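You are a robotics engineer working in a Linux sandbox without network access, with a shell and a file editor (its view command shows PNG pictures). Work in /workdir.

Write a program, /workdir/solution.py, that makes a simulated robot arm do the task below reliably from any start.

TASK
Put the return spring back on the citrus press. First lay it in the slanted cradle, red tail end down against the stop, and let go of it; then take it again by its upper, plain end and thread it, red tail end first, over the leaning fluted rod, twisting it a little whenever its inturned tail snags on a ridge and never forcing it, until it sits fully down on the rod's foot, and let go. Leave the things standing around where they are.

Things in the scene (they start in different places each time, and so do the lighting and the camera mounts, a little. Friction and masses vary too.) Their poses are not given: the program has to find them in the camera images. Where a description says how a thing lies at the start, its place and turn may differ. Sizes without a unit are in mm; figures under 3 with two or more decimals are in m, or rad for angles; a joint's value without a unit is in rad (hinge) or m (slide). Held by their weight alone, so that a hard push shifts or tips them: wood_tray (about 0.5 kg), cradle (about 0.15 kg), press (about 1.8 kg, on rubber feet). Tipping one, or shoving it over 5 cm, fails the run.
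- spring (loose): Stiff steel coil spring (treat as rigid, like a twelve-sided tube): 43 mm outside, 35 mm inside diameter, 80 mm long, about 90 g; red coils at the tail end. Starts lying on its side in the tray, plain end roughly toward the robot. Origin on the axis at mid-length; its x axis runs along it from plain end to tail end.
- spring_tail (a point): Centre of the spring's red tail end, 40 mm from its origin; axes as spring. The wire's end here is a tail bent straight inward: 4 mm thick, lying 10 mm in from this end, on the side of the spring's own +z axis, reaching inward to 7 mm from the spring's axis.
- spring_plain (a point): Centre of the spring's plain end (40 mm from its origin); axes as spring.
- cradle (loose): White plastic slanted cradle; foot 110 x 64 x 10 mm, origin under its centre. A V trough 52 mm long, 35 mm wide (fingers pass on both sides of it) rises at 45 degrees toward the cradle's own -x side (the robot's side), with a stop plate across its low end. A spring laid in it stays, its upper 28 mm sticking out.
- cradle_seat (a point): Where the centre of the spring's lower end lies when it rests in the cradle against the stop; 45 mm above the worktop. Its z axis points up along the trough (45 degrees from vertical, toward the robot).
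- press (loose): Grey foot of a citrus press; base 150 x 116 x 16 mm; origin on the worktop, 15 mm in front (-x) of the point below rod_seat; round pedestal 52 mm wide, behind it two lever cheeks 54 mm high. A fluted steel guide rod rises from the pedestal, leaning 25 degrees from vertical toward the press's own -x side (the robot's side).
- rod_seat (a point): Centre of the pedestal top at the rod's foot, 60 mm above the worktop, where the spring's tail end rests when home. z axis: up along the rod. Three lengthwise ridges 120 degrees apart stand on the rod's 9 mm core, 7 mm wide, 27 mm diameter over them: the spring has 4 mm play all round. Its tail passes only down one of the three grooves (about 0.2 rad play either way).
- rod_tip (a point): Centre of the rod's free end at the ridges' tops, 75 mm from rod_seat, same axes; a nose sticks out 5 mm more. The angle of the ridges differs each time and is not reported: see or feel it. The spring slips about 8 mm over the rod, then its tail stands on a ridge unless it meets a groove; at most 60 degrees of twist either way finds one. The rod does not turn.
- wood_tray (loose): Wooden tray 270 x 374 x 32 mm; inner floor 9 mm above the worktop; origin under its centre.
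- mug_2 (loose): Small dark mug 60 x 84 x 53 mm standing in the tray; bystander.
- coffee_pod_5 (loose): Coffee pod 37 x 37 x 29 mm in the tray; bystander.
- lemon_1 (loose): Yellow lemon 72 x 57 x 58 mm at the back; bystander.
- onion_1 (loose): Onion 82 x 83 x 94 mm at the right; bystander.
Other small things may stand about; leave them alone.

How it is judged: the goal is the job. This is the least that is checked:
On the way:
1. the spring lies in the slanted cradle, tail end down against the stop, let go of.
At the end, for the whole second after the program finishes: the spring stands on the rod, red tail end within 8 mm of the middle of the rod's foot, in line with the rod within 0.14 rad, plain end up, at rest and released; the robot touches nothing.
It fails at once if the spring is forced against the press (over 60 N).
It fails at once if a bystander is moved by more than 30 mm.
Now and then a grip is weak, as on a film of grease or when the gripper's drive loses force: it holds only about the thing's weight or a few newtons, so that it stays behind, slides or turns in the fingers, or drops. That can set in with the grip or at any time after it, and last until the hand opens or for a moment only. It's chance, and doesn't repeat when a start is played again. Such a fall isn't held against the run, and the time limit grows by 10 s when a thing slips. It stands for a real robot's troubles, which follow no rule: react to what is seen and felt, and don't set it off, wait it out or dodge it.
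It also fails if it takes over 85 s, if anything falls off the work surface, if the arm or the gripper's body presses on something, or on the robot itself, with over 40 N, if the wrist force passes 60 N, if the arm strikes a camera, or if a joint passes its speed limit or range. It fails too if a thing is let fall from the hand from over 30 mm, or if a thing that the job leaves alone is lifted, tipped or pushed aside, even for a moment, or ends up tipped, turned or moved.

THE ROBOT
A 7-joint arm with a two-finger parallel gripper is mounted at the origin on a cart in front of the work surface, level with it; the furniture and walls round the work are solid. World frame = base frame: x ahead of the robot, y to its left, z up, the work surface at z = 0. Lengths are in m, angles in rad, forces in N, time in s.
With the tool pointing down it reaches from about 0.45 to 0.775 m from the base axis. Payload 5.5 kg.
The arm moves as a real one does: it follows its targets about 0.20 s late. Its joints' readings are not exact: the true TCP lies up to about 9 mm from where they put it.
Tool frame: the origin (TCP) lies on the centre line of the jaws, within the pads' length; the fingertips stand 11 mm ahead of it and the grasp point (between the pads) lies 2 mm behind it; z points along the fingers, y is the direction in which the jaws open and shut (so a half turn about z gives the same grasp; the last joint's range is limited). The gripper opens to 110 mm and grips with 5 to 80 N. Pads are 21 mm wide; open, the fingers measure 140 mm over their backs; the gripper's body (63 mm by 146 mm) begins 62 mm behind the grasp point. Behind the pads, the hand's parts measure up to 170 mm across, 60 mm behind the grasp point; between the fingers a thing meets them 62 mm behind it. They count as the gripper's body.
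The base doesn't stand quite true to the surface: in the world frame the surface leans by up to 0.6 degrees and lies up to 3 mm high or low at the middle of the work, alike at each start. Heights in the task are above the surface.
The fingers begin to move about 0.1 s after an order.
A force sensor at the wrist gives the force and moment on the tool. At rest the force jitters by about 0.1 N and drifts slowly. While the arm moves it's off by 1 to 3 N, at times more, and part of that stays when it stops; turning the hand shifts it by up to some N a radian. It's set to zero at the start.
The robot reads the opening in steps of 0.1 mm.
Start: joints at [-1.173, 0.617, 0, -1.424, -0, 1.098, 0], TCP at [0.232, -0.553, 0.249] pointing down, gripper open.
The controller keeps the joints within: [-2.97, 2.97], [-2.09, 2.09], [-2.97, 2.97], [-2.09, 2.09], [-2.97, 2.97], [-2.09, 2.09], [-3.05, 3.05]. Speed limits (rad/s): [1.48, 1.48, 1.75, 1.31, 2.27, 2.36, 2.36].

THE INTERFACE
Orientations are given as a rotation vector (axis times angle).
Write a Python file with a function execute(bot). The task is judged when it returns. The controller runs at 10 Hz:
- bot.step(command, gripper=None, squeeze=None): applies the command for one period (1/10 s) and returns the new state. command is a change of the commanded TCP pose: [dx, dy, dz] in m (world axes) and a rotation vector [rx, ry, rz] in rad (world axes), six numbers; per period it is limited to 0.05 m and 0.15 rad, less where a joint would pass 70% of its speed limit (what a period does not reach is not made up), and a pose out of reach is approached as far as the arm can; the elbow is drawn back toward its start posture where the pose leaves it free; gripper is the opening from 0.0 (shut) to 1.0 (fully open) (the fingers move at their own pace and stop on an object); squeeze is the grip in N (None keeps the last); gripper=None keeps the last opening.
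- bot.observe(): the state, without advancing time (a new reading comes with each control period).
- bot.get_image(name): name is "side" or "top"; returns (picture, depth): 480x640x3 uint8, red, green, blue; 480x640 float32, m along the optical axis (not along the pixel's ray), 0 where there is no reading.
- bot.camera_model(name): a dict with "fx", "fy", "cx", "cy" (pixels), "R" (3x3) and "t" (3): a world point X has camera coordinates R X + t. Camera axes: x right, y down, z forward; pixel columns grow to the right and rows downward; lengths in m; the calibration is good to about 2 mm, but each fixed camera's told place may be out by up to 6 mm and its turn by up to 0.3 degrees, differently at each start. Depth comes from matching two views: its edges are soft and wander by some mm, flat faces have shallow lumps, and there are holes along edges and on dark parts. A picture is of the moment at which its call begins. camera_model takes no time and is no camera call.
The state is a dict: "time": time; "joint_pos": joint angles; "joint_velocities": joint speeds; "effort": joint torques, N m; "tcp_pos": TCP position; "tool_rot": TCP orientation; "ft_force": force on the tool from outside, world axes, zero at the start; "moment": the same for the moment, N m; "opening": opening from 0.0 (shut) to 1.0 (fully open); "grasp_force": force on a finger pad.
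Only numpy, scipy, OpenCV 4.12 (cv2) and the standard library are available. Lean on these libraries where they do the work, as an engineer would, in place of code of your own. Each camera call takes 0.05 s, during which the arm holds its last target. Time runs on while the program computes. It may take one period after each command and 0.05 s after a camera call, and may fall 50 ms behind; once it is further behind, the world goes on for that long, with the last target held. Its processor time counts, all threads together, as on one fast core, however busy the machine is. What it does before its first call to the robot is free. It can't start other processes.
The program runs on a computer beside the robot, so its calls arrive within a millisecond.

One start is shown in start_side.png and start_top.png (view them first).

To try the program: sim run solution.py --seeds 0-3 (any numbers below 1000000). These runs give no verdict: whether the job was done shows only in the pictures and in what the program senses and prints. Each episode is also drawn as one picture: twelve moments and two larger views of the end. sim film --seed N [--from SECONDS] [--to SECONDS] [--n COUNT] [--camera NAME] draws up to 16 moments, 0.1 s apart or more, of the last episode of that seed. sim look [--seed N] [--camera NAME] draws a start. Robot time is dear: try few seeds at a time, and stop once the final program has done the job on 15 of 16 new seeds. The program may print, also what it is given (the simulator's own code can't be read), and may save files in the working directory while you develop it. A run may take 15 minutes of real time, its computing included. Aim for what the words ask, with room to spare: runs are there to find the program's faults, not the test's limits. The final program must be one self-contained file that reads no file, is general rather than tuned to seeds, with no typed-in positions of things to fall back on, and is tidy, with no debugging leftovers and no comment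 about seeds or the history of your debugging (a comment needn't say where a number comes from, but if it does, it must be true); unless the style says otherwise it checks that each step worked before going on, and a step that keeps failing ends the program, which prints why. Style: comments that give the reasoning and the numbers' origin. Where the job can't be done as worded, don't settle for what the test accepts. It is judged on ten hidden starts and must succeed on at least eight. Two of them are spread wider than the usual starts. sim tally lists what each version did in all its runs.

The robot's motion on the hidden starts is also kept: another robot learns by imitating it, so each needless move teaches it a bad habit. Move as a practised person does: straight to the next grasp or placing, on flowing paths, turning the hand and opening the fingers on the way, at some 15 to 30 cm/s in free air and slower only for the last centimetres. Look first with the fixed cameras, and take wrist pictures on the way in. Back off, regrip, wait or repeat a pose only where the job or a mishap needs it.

View /workdir/start_side.png

View /workdir/start_top.png

```bash
cd /workdir; ls -la; sim --help; sim run --help; sim look --help; sim film --help; nproc; python3 -c "import numpy,scipy,cv2;print(numpy.__version__,scipy.__version__)"; python3 -c "import matplotlib"
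```

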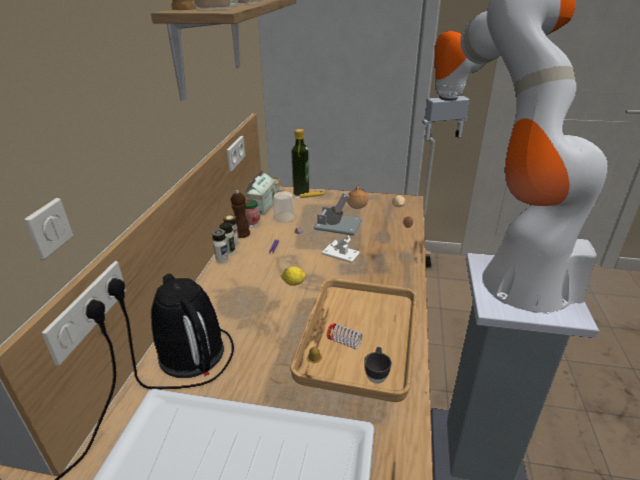

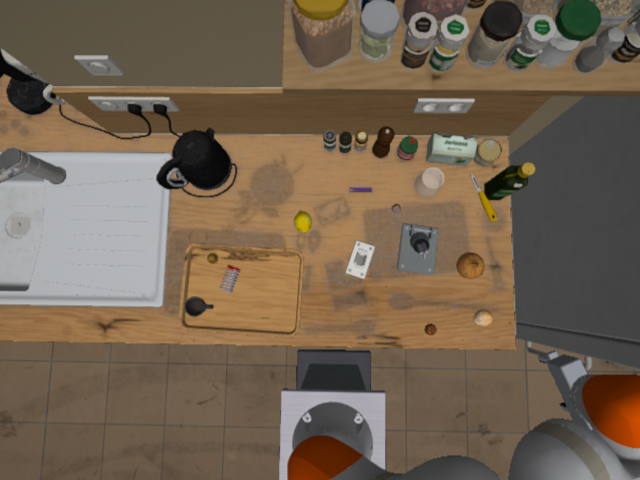

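```text
total 792
drwxr-xr-x  3 agent agent   4096 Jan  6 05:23 .
drwxr-xr-x 23 root  root    4096 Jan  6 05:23 ..
drwxr-xr-x  2 agent agent   4096 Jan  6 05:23 pics
-rw-r--r--  1 agent agent 425271 Jan  1  1970 start_side.png
-rw-r--r--  1 agent agent 371517 Jan  1  1970 start_top.png
usage: sim [-h] {run,look,film,tally} ...

positional arguments:
  {run,look,film,tally}

options:
  -h, --help            show this help message and exit
usage: sim run [-h] [--seeds SEEDS] [--film] program

positional arguments:
  program

options:
  -h, --help     show this help message and exit
  --seeds SEEDS
  --film
usage: sim look [-h] [--seed SEED] [--camera CAMERA]

options:
  -h, --help       show this help message and exit
  --seed SEED
  --camera CAMERA
usage: sim film [-h] [--seed SEED] [--from START] [--to STOP] [--n N]
                [--camera CAMERA]

options:
  -h, --help       show this help message and exit
  --seed SEED
  --from START
  --to STOP
  --n N
  --camera CAMERA
4
2.3.5 1.16.1
Traceback (most recent call last):
  File "<string>", line 1, in <module>
    import matplotlib
ModuleNotFoundError: No module named 'matplotlib'
```

```bash
cd /workdir; mkdir -p dev data; cat > dev/cap.py <<'E'
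import numpy as np, pickle, os, time
def execute(bot):
    d={'state':bot.observe()}
    for n in ('side','top'):
        d[n]=[bot.get_image(n) for _ in range(3)]
        d[n+'_cam']=bot.camera_model(n)
    k=len(os.listdir('/workdir/data'))
    pickle.dump(d,open('/workdir/data/cap%d.pkl'%k,'wb'))
    print(k,d['state'],d['side_cam'],d['top_cam'])
E
time sim run dev/cap.py --seeds 0-7; ls data pics; sim tally
```

```text
seed 0: ran (1.6 s)
  peaks (forces smoothed over 0.04 s; joint_speed as a share of its limit): {'wrist_N': 0.04, 'joint_speed': 0.0}
  printed:
    1 {'time': 0.0, 'joint_pos': array([-1.17300158e+00,  6.17299237e-01,  3.08675968e-06, -1.42439908e+00,
            6.18206674e-08,  1.09829450e+00,  2.86064346e-06]), 'joint_velocities': array([-1.65811968e-03, -1.33743500e-04, -1.26415271e-03,  7.37735450e-04,
            3.18662745e-04,  2.00215384e-03,  8.40919048e-05]), 'effort': array([-2.62660313e-01, -6.00963228e+01, -4.81885141e-01,  2.48899467e+01,
           -6.49547007e-01, -3.15222243e-02,  3.05378774e-02]), 'tcp_pos': array([ 0.23243736, -0.55315944,  0.24851102]), 'tool_rot': array([ 1.73797670e+00,  2.61546604e+00, -1.38782847e-03]), 'ft_force': array([0., 0., 0.]), 'moment': array([-0.00298378, -0.00193002, -0.00448808]), 'grasp_force': 0.0, 'opening': 0.9996923076923078} {'fx': 447.1718966485209, 'fy': 447.1718966485209, 'cx': 315.78428072888795, 'cy': 235.65201965855823, 'R': array([[-0.98266922, -0.18473863, -0.01525924],
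           [-0.08233289,  0.50873399, -0.85697784],
           [ 0.16607981, -0.84086941, -0.5151273 ]]), 't': array([0.59247652, 0.13208398, 1.28242337])} {'fx': 446.6903940738857, 'fy': 446.6903940738857, 'cx': 325.70230435235277, 'cy': 233.88371247737507, 'R': array([[ 0.00265713, -0.99999516, -0.00161746],
           [-0.99331425, -0.00245269, -0.11541574],
           [ 0.11541121,  0.00191333, -0.99331596]]), 't': array([0.02811582, 0.62784781, 1.3403342 ])}
seed 1: ran (1.6 s)
  peaks (forces smoothed over 0.04 s; joint_speed as a share of its limit): {'wrist_N': 0.04, 'joint_speed': 0.0}
  printed:
    3 {'time': 0.0, 'joint_pos': array([-1.17299964e+00,  6.17301008e-01,  3.92231160e-07, -1.42440100e+00,
            6.07623964e-07,  1.09829961e+00, -9.58354803e-07]), 'joint_velocities': array([-0.00145213,  0.0003894 ,  0.00142342,  0.00195638,  0.00049549,
            0.00093289,  0.00048767]), 'effort': array([-2.58222973e-01, -6.00633048e+01, -4.66012174e-01,  2.49292509e+01,
           -6.20134970e-01, -1.88409898e-02,  3.00209039e-02]), 'tcp_pos': array([ 0.23243622, -0.55315724,  0.24850927]), 'tool_rot': array([ 1.73797677e+00,  2.61547552e+00, -1.38158904e-03]), 'ft_force': array([0., 0., 0.]), 'moment': array([ 0.00442889, -0.01013309,  0.00299798]), 'grasp_force': 0.0, 'opening': 0.9996923076923078} {'fx': 447.1718966485209, 'fy': 447.1718966485209, 'cx': 315.78428072888795, 'cy': 235.65201965855823, 'R': array([[-0.98571668, -0.16811232, -0.01004372],
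           [-0.08072449,  0.52398014, -0.84789643],
           [ 0.14780454, -0.83497488, -0.53006675]]), 't': array([0.58924834, 0.12584796, 1.30830393])} {'fx': 446.6903940738857, 'fy': 446.6903940738857, 'cx': 325.70230435235277, 'cy': 233.88371247737507, 'R': array([[-0.019256  , -0.99981367,  0.0013559 ],
           [-0.99567188,  0.01905286, -0.09096424],
           [ 0.09092146, -0.00310164, -0.99585324]]), 't': array([0.02354052, 0.5936251 , 1.35099834])}
seed 2: ran (1.6 s)
  peaks (forces smoothed over 0.04 s; joint_speed as a share of its limit): {'wrist_N': 0.04, 'joint_speed': 0.0}
  printed:
    2 {'time': 0.0, 'joint_pos': array([-1.17299704e+00,  6.17301074e-01,  1.63489972e-06, -1.42439926e+00,
           -1.49448833e-06,  1.09830116e+00,  3.29294964e-07]), 'joint_velocities': array([ 6.28682876e-04,  9.51448806e-04,  7.46680304e-04, -2.89232724e-04,
            3.21592046e-04,  2.14119146e-04,  5.22258591e-05]), 'effort': array([-2.63255970e-01, -6.00936116e+01, -5.15360221e-01,  2.48895865e+01,
           -6.40501367e-01, -2.92813380e-02, -5.17633580e-03]), 'tcp_pos': array([ 0.23243796, -0.5531569 ,  0.24850985]), 'tool_rot': array([ 1.73797277e+00,  2.61547881e+00, -1.38320255e-03]), 'ft_force': array([0., 0., 0.]), 'moment': array([ 0.0011154 ,  0.00581911, -0.00316931]), 'grasp_force': 0.0, 'opening': 0.9996923076923078} {'fx': 447.1718966485209, 'fy': 447.1718966485209, 'cx': 315.78428072888795, 'cy': 235.65201965855823, 'R': array([[-0.9825463 , -0.18427316, -0.02541969],
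           [-0.07641479,  0.52442521, -0.84802063],
           [ 0.16959817, -0.83127709, -0.52935325]]), 't': array([0.62252253, 0.12259404, 1.28724906])} {'fx': 446.6903940738857, 'fy': 446.6903940738857, 'cx': 325.70230435235277, 'cy': 233.88371247737507, 'R': array([[-0.02927813, -0.99952494, -0.00962782],
           [-0.99327168,  0.03017194, -0.11180802],
           [ 0.11204539,  0.00628951, -0.99368318]]), 't': array([0.03585487, 0.6112226 , 1.36812529])}
seed 3: ran (1.6 s)
  peaks (forces smoothed over 0.04 s; joint_speed as a share of its limit): {'wrist_N': 0.04, 'joint_speed': 0.0}
  printed:
    0 {'time': 0.0, 'joint_pos': array([-1.17299892e+00,  6.17300727e-01, -2.94901338e-07, -1.42439948e+00,
            3.20806745e-06,  1.09829859e+00,  9.38550878e-07]), 'joint_velocities': array([-1.06625914e-04,  1.22946753e-03, -3.75505716e-04,  3.87511092e-05,
           -3.60883042e-04, -9.93487513e-04, -1.31476164e-04]), 'effort': array([-2.29734070e-01, -6.00795118e+01, -4.98121875e-01,  2.48594327e+01,
           -6.41359775e-01, -1.01168483e-02,  3.69119067e-02]), 'tcp_pos': array([ 0.23243724, -0.5531579 ,  0.24850998]), 'tool_rot': array([ 1.73797868e+00,  2.61547015e+00, -1.38152940e-03]), 'ft_force': array([0., 0., 0.]), 'moment': array([-0.00294762, -0.00409772, -0.00626612]), 'grasp_force': 0.0, 'opening': 0.9996923076923078} {'fx': 447.1718966485209, 'fy': 447.1718966485209, 'cx': 315.78428072888795, 'cy': 235.65201965855823, 'R': array([[-0.975117  , -0.22077643,  0.02011478],
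           [-0.13427648,  0.51598831, -0.84600585],
           [ 0.17639916, -0.82765563, -0.53279405]]), 't': array([0.60101297, 0.14904773, 1.28345135])} {'fx': 446.6903940738857, 'fy': 446.6903940738857, 'cx': 325.70230435235277, 'cy': 233.88371247737507, 'R': array([[-0.01245279, -0.99989563, -0.00732557],
           [-0.99506273,  0.01311335, -0.09837789],
           [ 0.09846368,  0.00606433, -0.99512217]]), 't': array([0.02466152, 0.60770476, 1.3698414 ])}
seed 4: ran (1.6 s)
  peaks (forces smoothed over 0.04 s; joint_speed as a share of its limit): {'wrist_N': 0.04, 'joint_speed': 0.0}
  printed:
    5 {'time': 0.0, 'joint_pos': array([-1.17299919e+00,  6.17301090e-01,  1.08929885e-06, -1.42439793e+00,
            1.01066566e-06,  1.09829846e+00, -3.25428292e-06]), 'joint_velocities': array([-0.00065673, -0.00017589, -0.00074422,  0.00106996,  0.00017939,
           -0.00041855, -0.00013513]), 'effort': array([-2.51406879e-01, -6.01203332e+01, -5.10187732e-01,  2.48956416e+01,
           -6.56380084e-01,  1.41862186e-02, -1.31749479e-02]), 'tcp_pos': array([ 0.23243757, -0.55315852,  0.24851032]), 'tool_rot': array([ 1.73797052e+00,  2.61547502e+00, -1.38419012e-03]), 'ft_force': array([0., 0., 0.]), 'moment': array([ 0.01163881, -0.00835948,  0.01249875]), 'grasp_force': 0.0, 'opening': 0.9996923076923078} {'fx': 447.1718966485209, 'fy': 447.1718966485209, 'cx': 315.78428072888795, 'cy': 235.65201965855823, 'R': array([[-0.9764382 , -0.21483576,  0.02034793],
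           [-0.12813566,  0.50133441, -0.85571319],
           [ 0.17363668, -0.83815834, -0.51705019]]), 't': array([0.60409896, 0.17550241, 1.29450463])} {'fx': 446.6903940738857, 'fy': 446.6903940738857, 'cx': 325.70230435235277, 'cy': 233.88371247737507, 'R': array([[-3.22909125e-02, -9.99478440e-01,  3.81759885e-04],
           [-9.92420615e-01,  3.20175731e-02, -1.18643156e-01],
           [ 1.18569053e-01, -4.20996215e-03, -9.92936884e-01]]), 't': array([0.03028019, 0.63211424, 1.33030331])}
seed 5: ran (1.6 s)
  peaks (forces smoothed over 0.04 s; joint_speed as a share of its limit): {'wrist_N': 0.04, 'joint_speed': 0.0}
  printed:
    6 {'time': 0.0, 'joint_pos': array([-1.17299877e+00,  6.17299041e-01,  5.86903013e-07, -1.42440243e+00,
            1.37770472e-06,  1.09829603e+00, -3.83948234e-06]), 'joint_velocities': array([-0.00094038, -0.00079903,  0.00033085,  0.00071578,  0.00026004,
           -0.00191304, -0.00095186]), 'effort': array([-2.37635144e-01, -6.01283527e+01, -4.79926190e-01,  2.48442347e+01,
           -6.62338264e-01, -3.74813106e-02,  4.40120337e-02]), 'tcp_pos': array([ 0.23243718, -0.55315743,  0.24850994]), 'tool_rot': array([ 1.73796996e+00,  2.61547539e+00, -1.38412672e-03]), 'ft_force': array([0., 0., 0.]), 'moment': array([-0.00098361,  0.00263282,  0.00422044]), 'grasp_force': 0.0, 'opening': 0.9996923076923078} {'fx': 447.1718966485209, 'fy': 447.1718966485209, 'cx': 315.78428072888795, 'cy': 235.65201965855823, 'R': array([[-0.98640497, -0.16290774, -0.02159409],
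           [-0.06928655,  0.53143936, -0.844258  ],
           [ 0.14901212, -0.83128411, -0.53550174]]), 't': array([0.60296995, 0.10298371, 1.29042086])} {'fx': 446.6903940738857, 'fy': 446.6903940738857, 'cx': 325.70230435235277, 'cy': 233.88371247737507, 'R': array([[-2.02187187e-02, -9.99793749e-01, -1.91410580e-03],
           [-9.91984340e-01,  2.02995658e-02, -1.24719670e-01],
           [ 1.24732802e-01, -6.22908948e-04, -9.92190173e-01]]), 't': array([0.02678585, 0.61800883, 1.36071449])}
seed 6: ran (1.6 s)
  peaks (forces smoothed over 0.04 s; joint_speed as a share of its limit): {'wrist_N': 0.04, 'joint_speed': 0.0}
  printed:
    4 {'time': 0.0, 'joint_pos': array([-1.17300175e+00,  6.17298723e-01,  5.17115569e-07, -1.42440031e+00,
           -2.13659510e-06,  1.09830082e+00, -4.96496610e-07]), 'joint_velocities': array([-1.56579956e-04, -2.86167769e-04, -5.47038487e-04,  1.17415767e-03,
           -7.41718926e-05, -5.04618668e-04, -1.72494407e-06]), 'effort': array([-2.23405992e-01, -6.00650158e+01, -4.80476043e-01,  2.48958698e+01,
           -6.76928087e-01, -1.23567389e-02,  6.96836344e-03]), 'tcp_pos': array([ 0.2324346 , -0.55315818,  0.24851089]), 'tool_rot': array([ 1.73797827e+00,  2.61547433e+00, -1.38622464e-03]), 'ft_force': array([0., 0., 0.]), 'moment': array([0.00512042, 0.00186338, 0.00237488]), 'grasp_force': 0.0, 'opening': 0.9996923076923078} {'fx': 447.1718966485209, 'fy': 447.1718966485209, 'cx': 315.78428072888795, 'cy': 235.65201965855823, 'R': array([[-0.98033273, -0.19728913, -0.00497395],
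           [-0.10290124,  0.53249933, -0.84015225],
           [ 0.16840153, -0.82311692, -0.54232781]]), 't': array([0.59907498, 0.1248399 , 1.29140589])} {'fx': 446.6903940738857, 'fy': 446.6903940738857, 'cx': 325.70230435235277, 'cy': 233.88371247737507, 'R': array([[ 0.02474918, -0.99967868, -0.00547818],
           [-0.9937288 , -0.02400341, -0.10921038],
           [ 0.1090438 ,  0.00814669, -0.99400356]]), 't': array([-0.00621262,  0.6044249 ,  1.36660976])}
seed 7: ran (1.6 s)
  peaks (forces smoothed over 0.04 s; joint_speed as a share of its limit): {'wrist_N': 0.04, 'joint_speed': 0.0}
  printed:
    7 {'time': 0.0, 'joint_pos': array([-1.17300104e+00,  6.17301155e-01,  1.05437001e-07, -1.42440317e+00,
            1.02624122e-06,  1.09829665e+00, -5.98056908e-07]), 'joint_velocities': array([-1.85677169e-04,  5.73312416e-04,  1.05849751e-03, -6.95856048e-05,
            1.58213524e-04,  4.14728378e-04, -6.62644574e-04]), 'effort': array([-1.94910603e-01, -6.01165065e+01, -5.35390112e-01,  2.49264245e+01,
           -6.58807755e-01, -6.70199650e-02,  3.29646322e-02]), 'tcp_pos': array([ 0.23243532, -0.55315741,  0.24850841]), 'tool_rot': array([ 1.73797926e+00,  2.61547309e+00, -1.38187534e-03]), 'ft_force': array([0., 0., 0.]), 'moment': array([-0.00625036,  0.00418577,  0.01133953]), 'grasp_force': 0.0, 'opening': 0.9996923076923078} {'fx': 447.1718966485209, 'fy': 447.1718966485209, 'cx': 315.78428072888795, 'cy': 235.65201965855823, 'R': array([[-0.97755867, -0.21010758,  0.01529241],
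           [-0.12154191,  0.50322155, -0.85556743],
           [ 0.17206574, -0.83822603, -0.51746547]]), 't': array([0.59247062, 0.1563526 , 1.25925857])} {'fx': 446.6903940738857, 'fy': 446.6903940738857, 'cx': 325.70230435235277, 'cy': 233.88371247737507, 'R': array([[-0.01461867, -0.99959829,  0.02428087],
           [-0.9952642 ,  0.01221279, -0.09643656],
           [ 0.09610128, -0.02557565, -0.99504293]]), 't': array([-3.60839102e-04,  6.01389304e-01,  1.34365431e+00])}
8 run
data:
cap0.pkl
cap1.pkl
cap2.pkl
cap3.pkl
cap4.pkl
cap5.pkl
cap6.pkl
cap7.pkl

pics:
version 1, dev/cap.py: 8 runs, on seeds 0-7; peak wrist force 0 N, highest fall 0 mm, largest shift of a thing to be left alone 0 mm
The program as it stands hasn't run.

real	0m18.760s
user	0m0.021s
sys	0m0.016s
```

```bash
cd /workdir; cat > dev/view.py <<'E'
import pickle,numpy as np,cv2,sys
def cloud(dep,c):
    v,u=np.mgrid[:480,:640]
    P=np.stack([(u-c['cx'])/c['fx']*dep,(v-c['cy'])/c['fy']*dep,dep],-1)
    return (P-c['t'])@c['R']
if __name__=='__main__':
  d=pickle.load(open('data/cap%s.pkl'%sys.argv[1],'rb'))
  rows=[]
  for n,(x0,y0,w,h) in (('top',(170,190,320,150)),('side',(230,190,213,200))):
    im,dep=d[n][0]; c=d[n+'_cam']; print(-c['R'].T@c['t'])
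    P=cloud(dep,c); z=P[...,2]
    zc=cv2.applyColorMap(np.clip((z+.01)/.14*255,0,255).astype(np.uint8),cv2.COLORMAP_TURBO); zc[dep==0]=0
    s=5 if n=='top' else 4
    a=[cv2.resize(q[y0:y0+h,x0:x0+w],None,fx=s,fy=s,interpolation=cv2.INTER_NEAREST) for q in (im[...,::-1],zc)]
    cv2.imwrite('pics/v_%s.png'%n,np.vstack(a) if n=='top' else np.hstack(a))
    print(np.std(d[n][0][1]-d[n][1][1]),np.median(abs(d[n][0][1]-d[n][1][1])[220:320,200:450]),np.std(d[n][0][0].astype(float)-d[n][1][0]))
E
python3 dev/view.py 1
```

View /workdir/pics/v_top.png

View /workdir/pics/v_side.png

```text
[0.46888588 0.02709111 1.40388434]
0.22051159 0.002983749 1.0023754952045139
[0.38009867 1.12060828 0.78284507]
0.2470489 0.0034598112 1.8065556005341077
```

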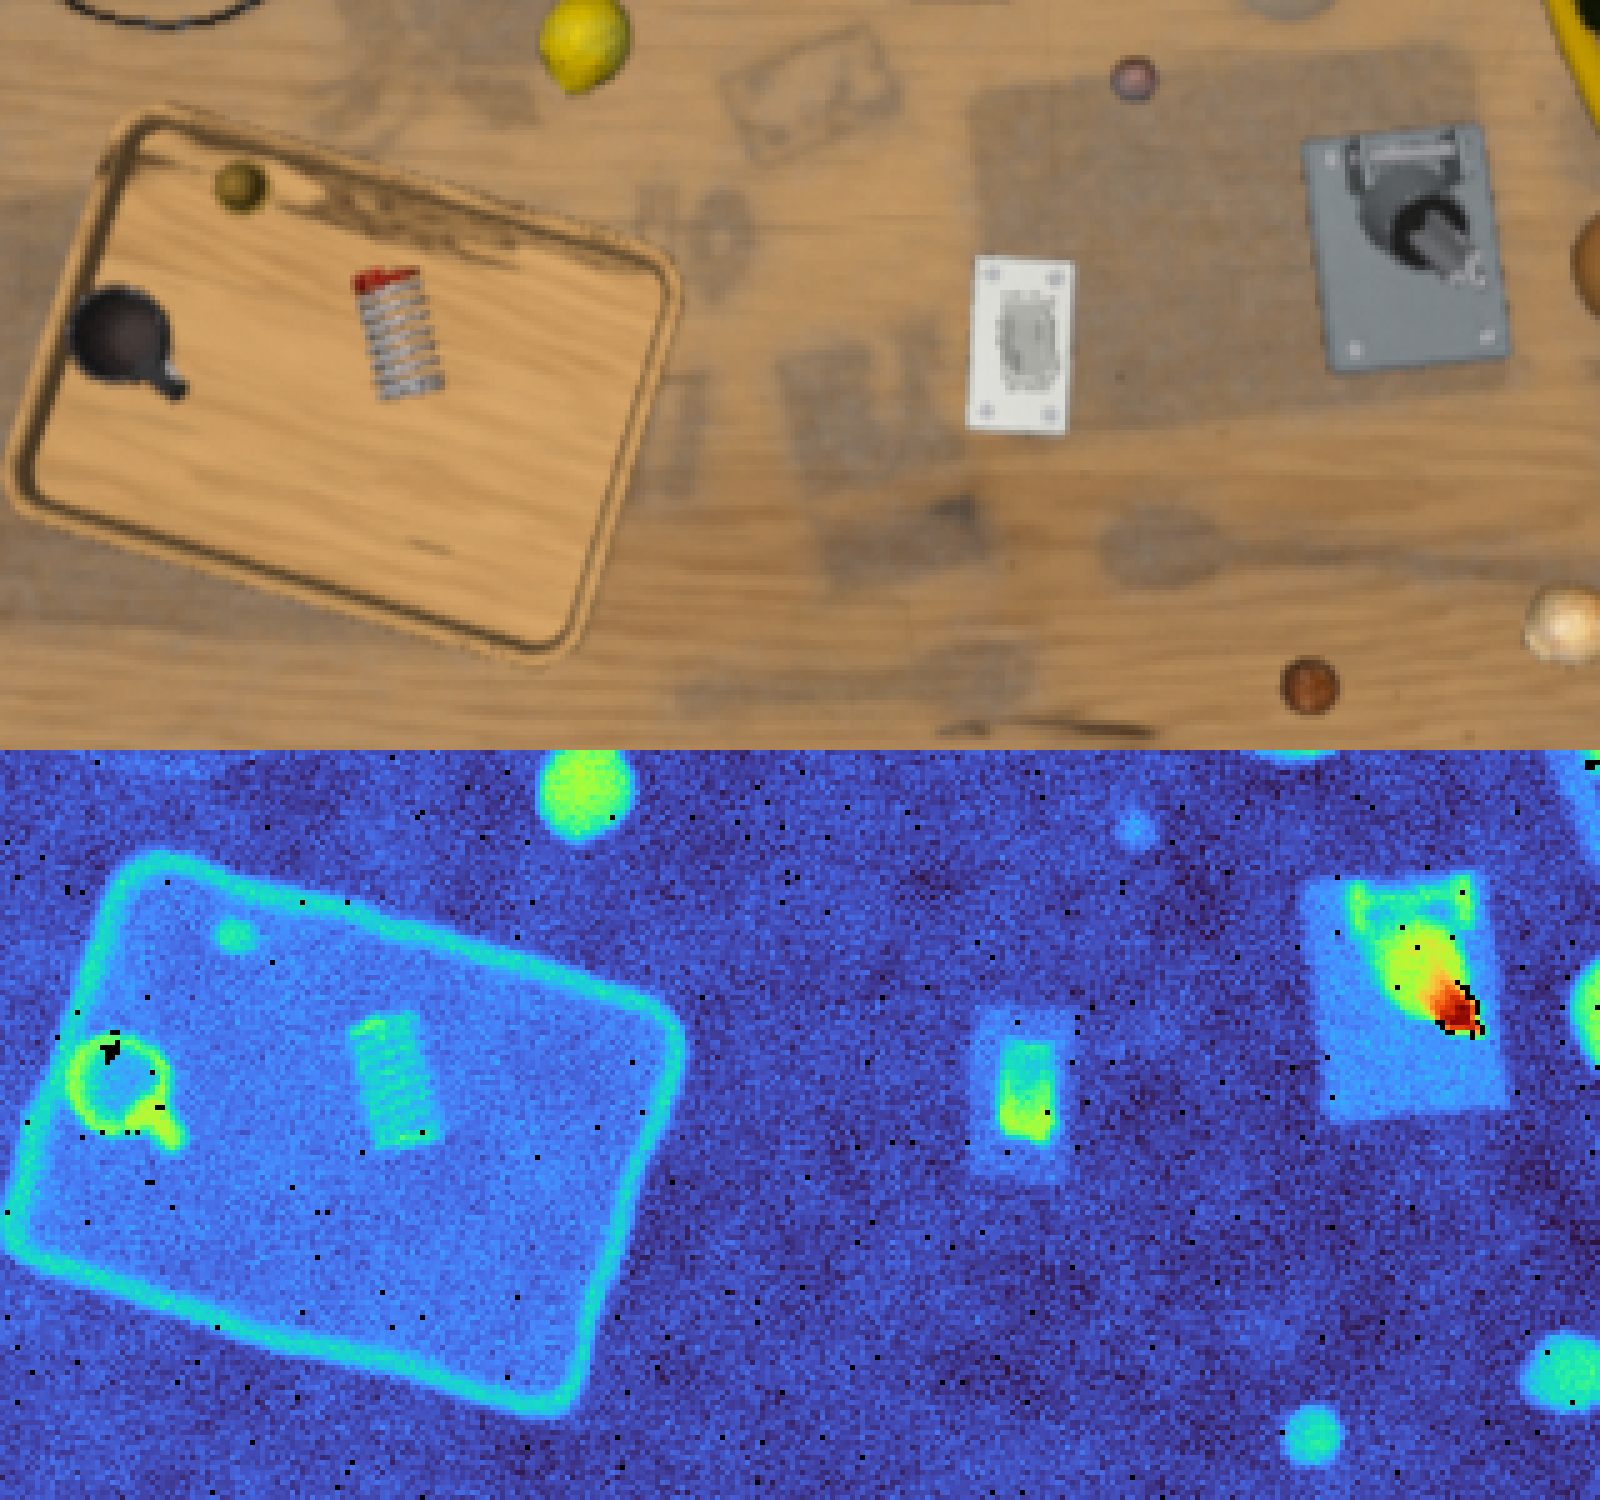

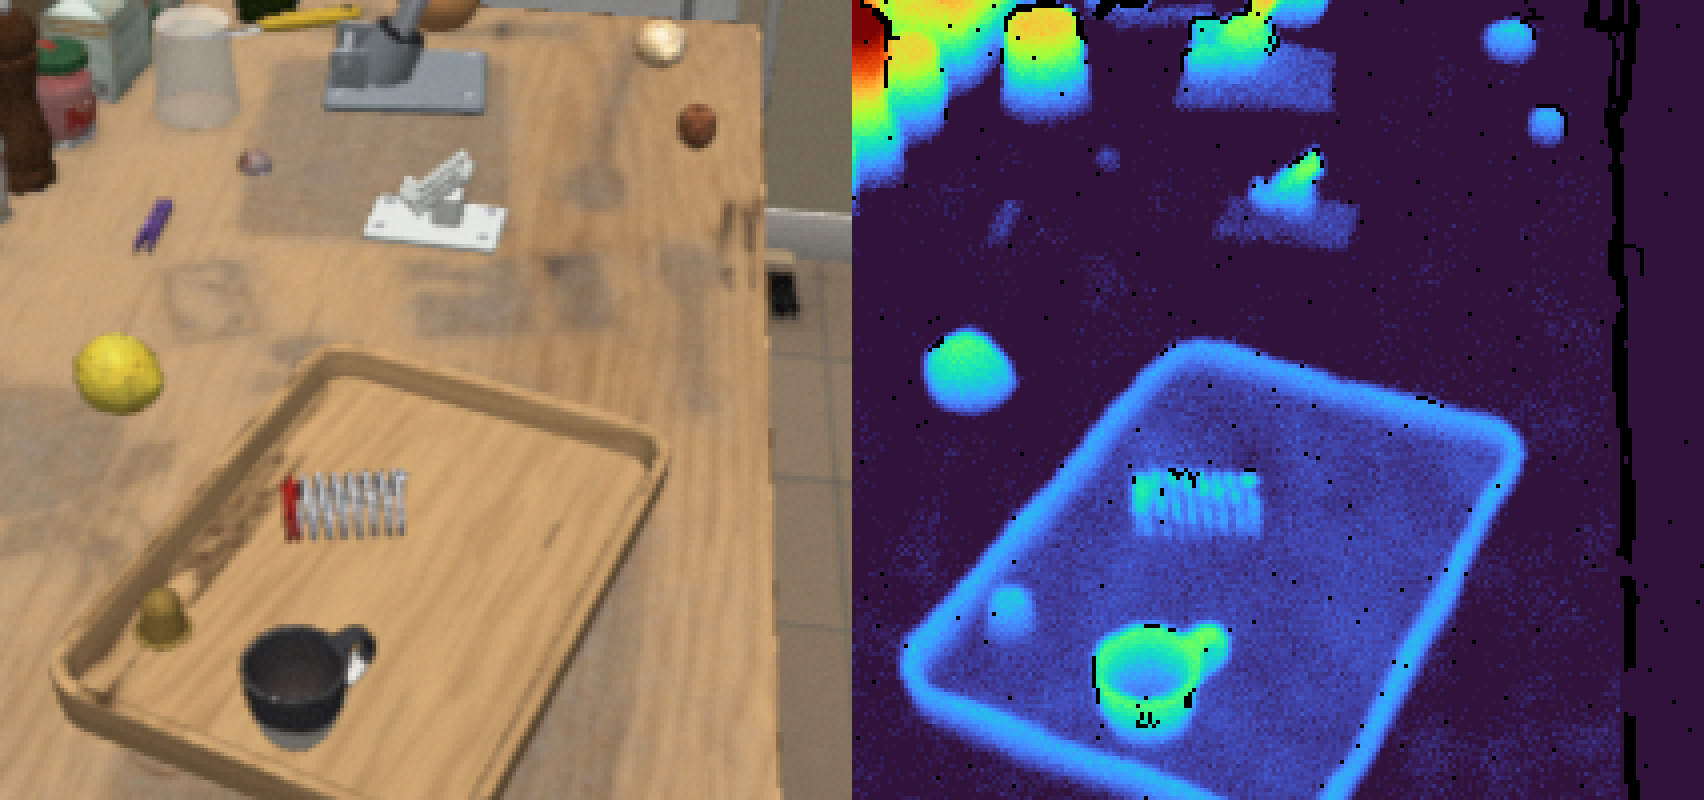

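```bash
cd /workdir; cat > dev/v2.py <<'E'
import pickle,numpy as np,cv2,sys
from view import cloud
R=[];S=[]
for k in range(8):
    d=pickle.load(open('data/cap%d.pkl'%k,'rb'))
    im=np.mean([a[0] for a in d['top']],0).astype(np.uint8)
    R.append(cv2.resize(im[170:360,150:530,::-1],None,fx=2.2,fy=2.2,interpolation=cv2.INTER_CUBIC))
    im=np.mean([a[0] for a in d['side']],0).astype(np.uint8)
    S.append(cv2.resize(im[170:280,290:400,::-1],None,fx=4,fy=4,interpolation=cv2.INTER_CUBIC))
    for n in ('top','side'):
        dep=d[n][0][1];P=cloud(dep,d[n+'_cam']).reshape(-1,3)
        P=P[(dep.ravel()>0)&(P[:,0]>.38)&(P[:,0]<.9)&(abs(P[:,1])<.5)&(abs(P[:,2])<.03)]
        A=np.c_[P[:,0]-.6,P[:,1],np.ones(len(P))];m=abs(P[:,2]-np.median(P[:,2]))<.01
        for i in range(8):
            c=np.linalg.lstsq(A[m],P[m,2],rcond=None)[0];m=abs(A@c-P[:,2])<.005
        print(k,n,np.round(c*1000,1),end='  ')
    print()
cv2.imwrite('pics/a.png',np.vstack([np.hstack(R[i:i+2]) for i in range(0,8,2)]))
cv2.imwrite('pics/b.png',np.vstack([np.hstack(S[i:i+4]) for i in range(0,8,4)]))
E
python3 dev/v2.py
```

View /workdir/pics/a.png

View /workdir/pics/b.png

```text
0 top [-1.9  2.7  0.2]  0 side [-14.    8.    4.6]  
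1 top [-0.7  6.6  1.6]  1 side [-17.4  14.6  -9.5]  
2 top [ 2.9  7.7 -1.1]  2 side [-1.5 19.5 -6.9]  
3 top [-2.2  8.6 -1.5]  3 side [ 0.4  2.7 -5.2]  
4 top [ 1.7  1.7 -3.7]  4 side [ 6.2  4.1 -0.9]  
5 top [ -3.5   7.2 -10.4]  5 side [-0.7  4.9 -7.5]  
6 top [ 2.2  5.6 -6.1]  6 side [ 3.3  5.8 -5.7]  
7 top [-2.6  8.3 -1.4]  7 side [-17.9   9.1  -0.5]
```

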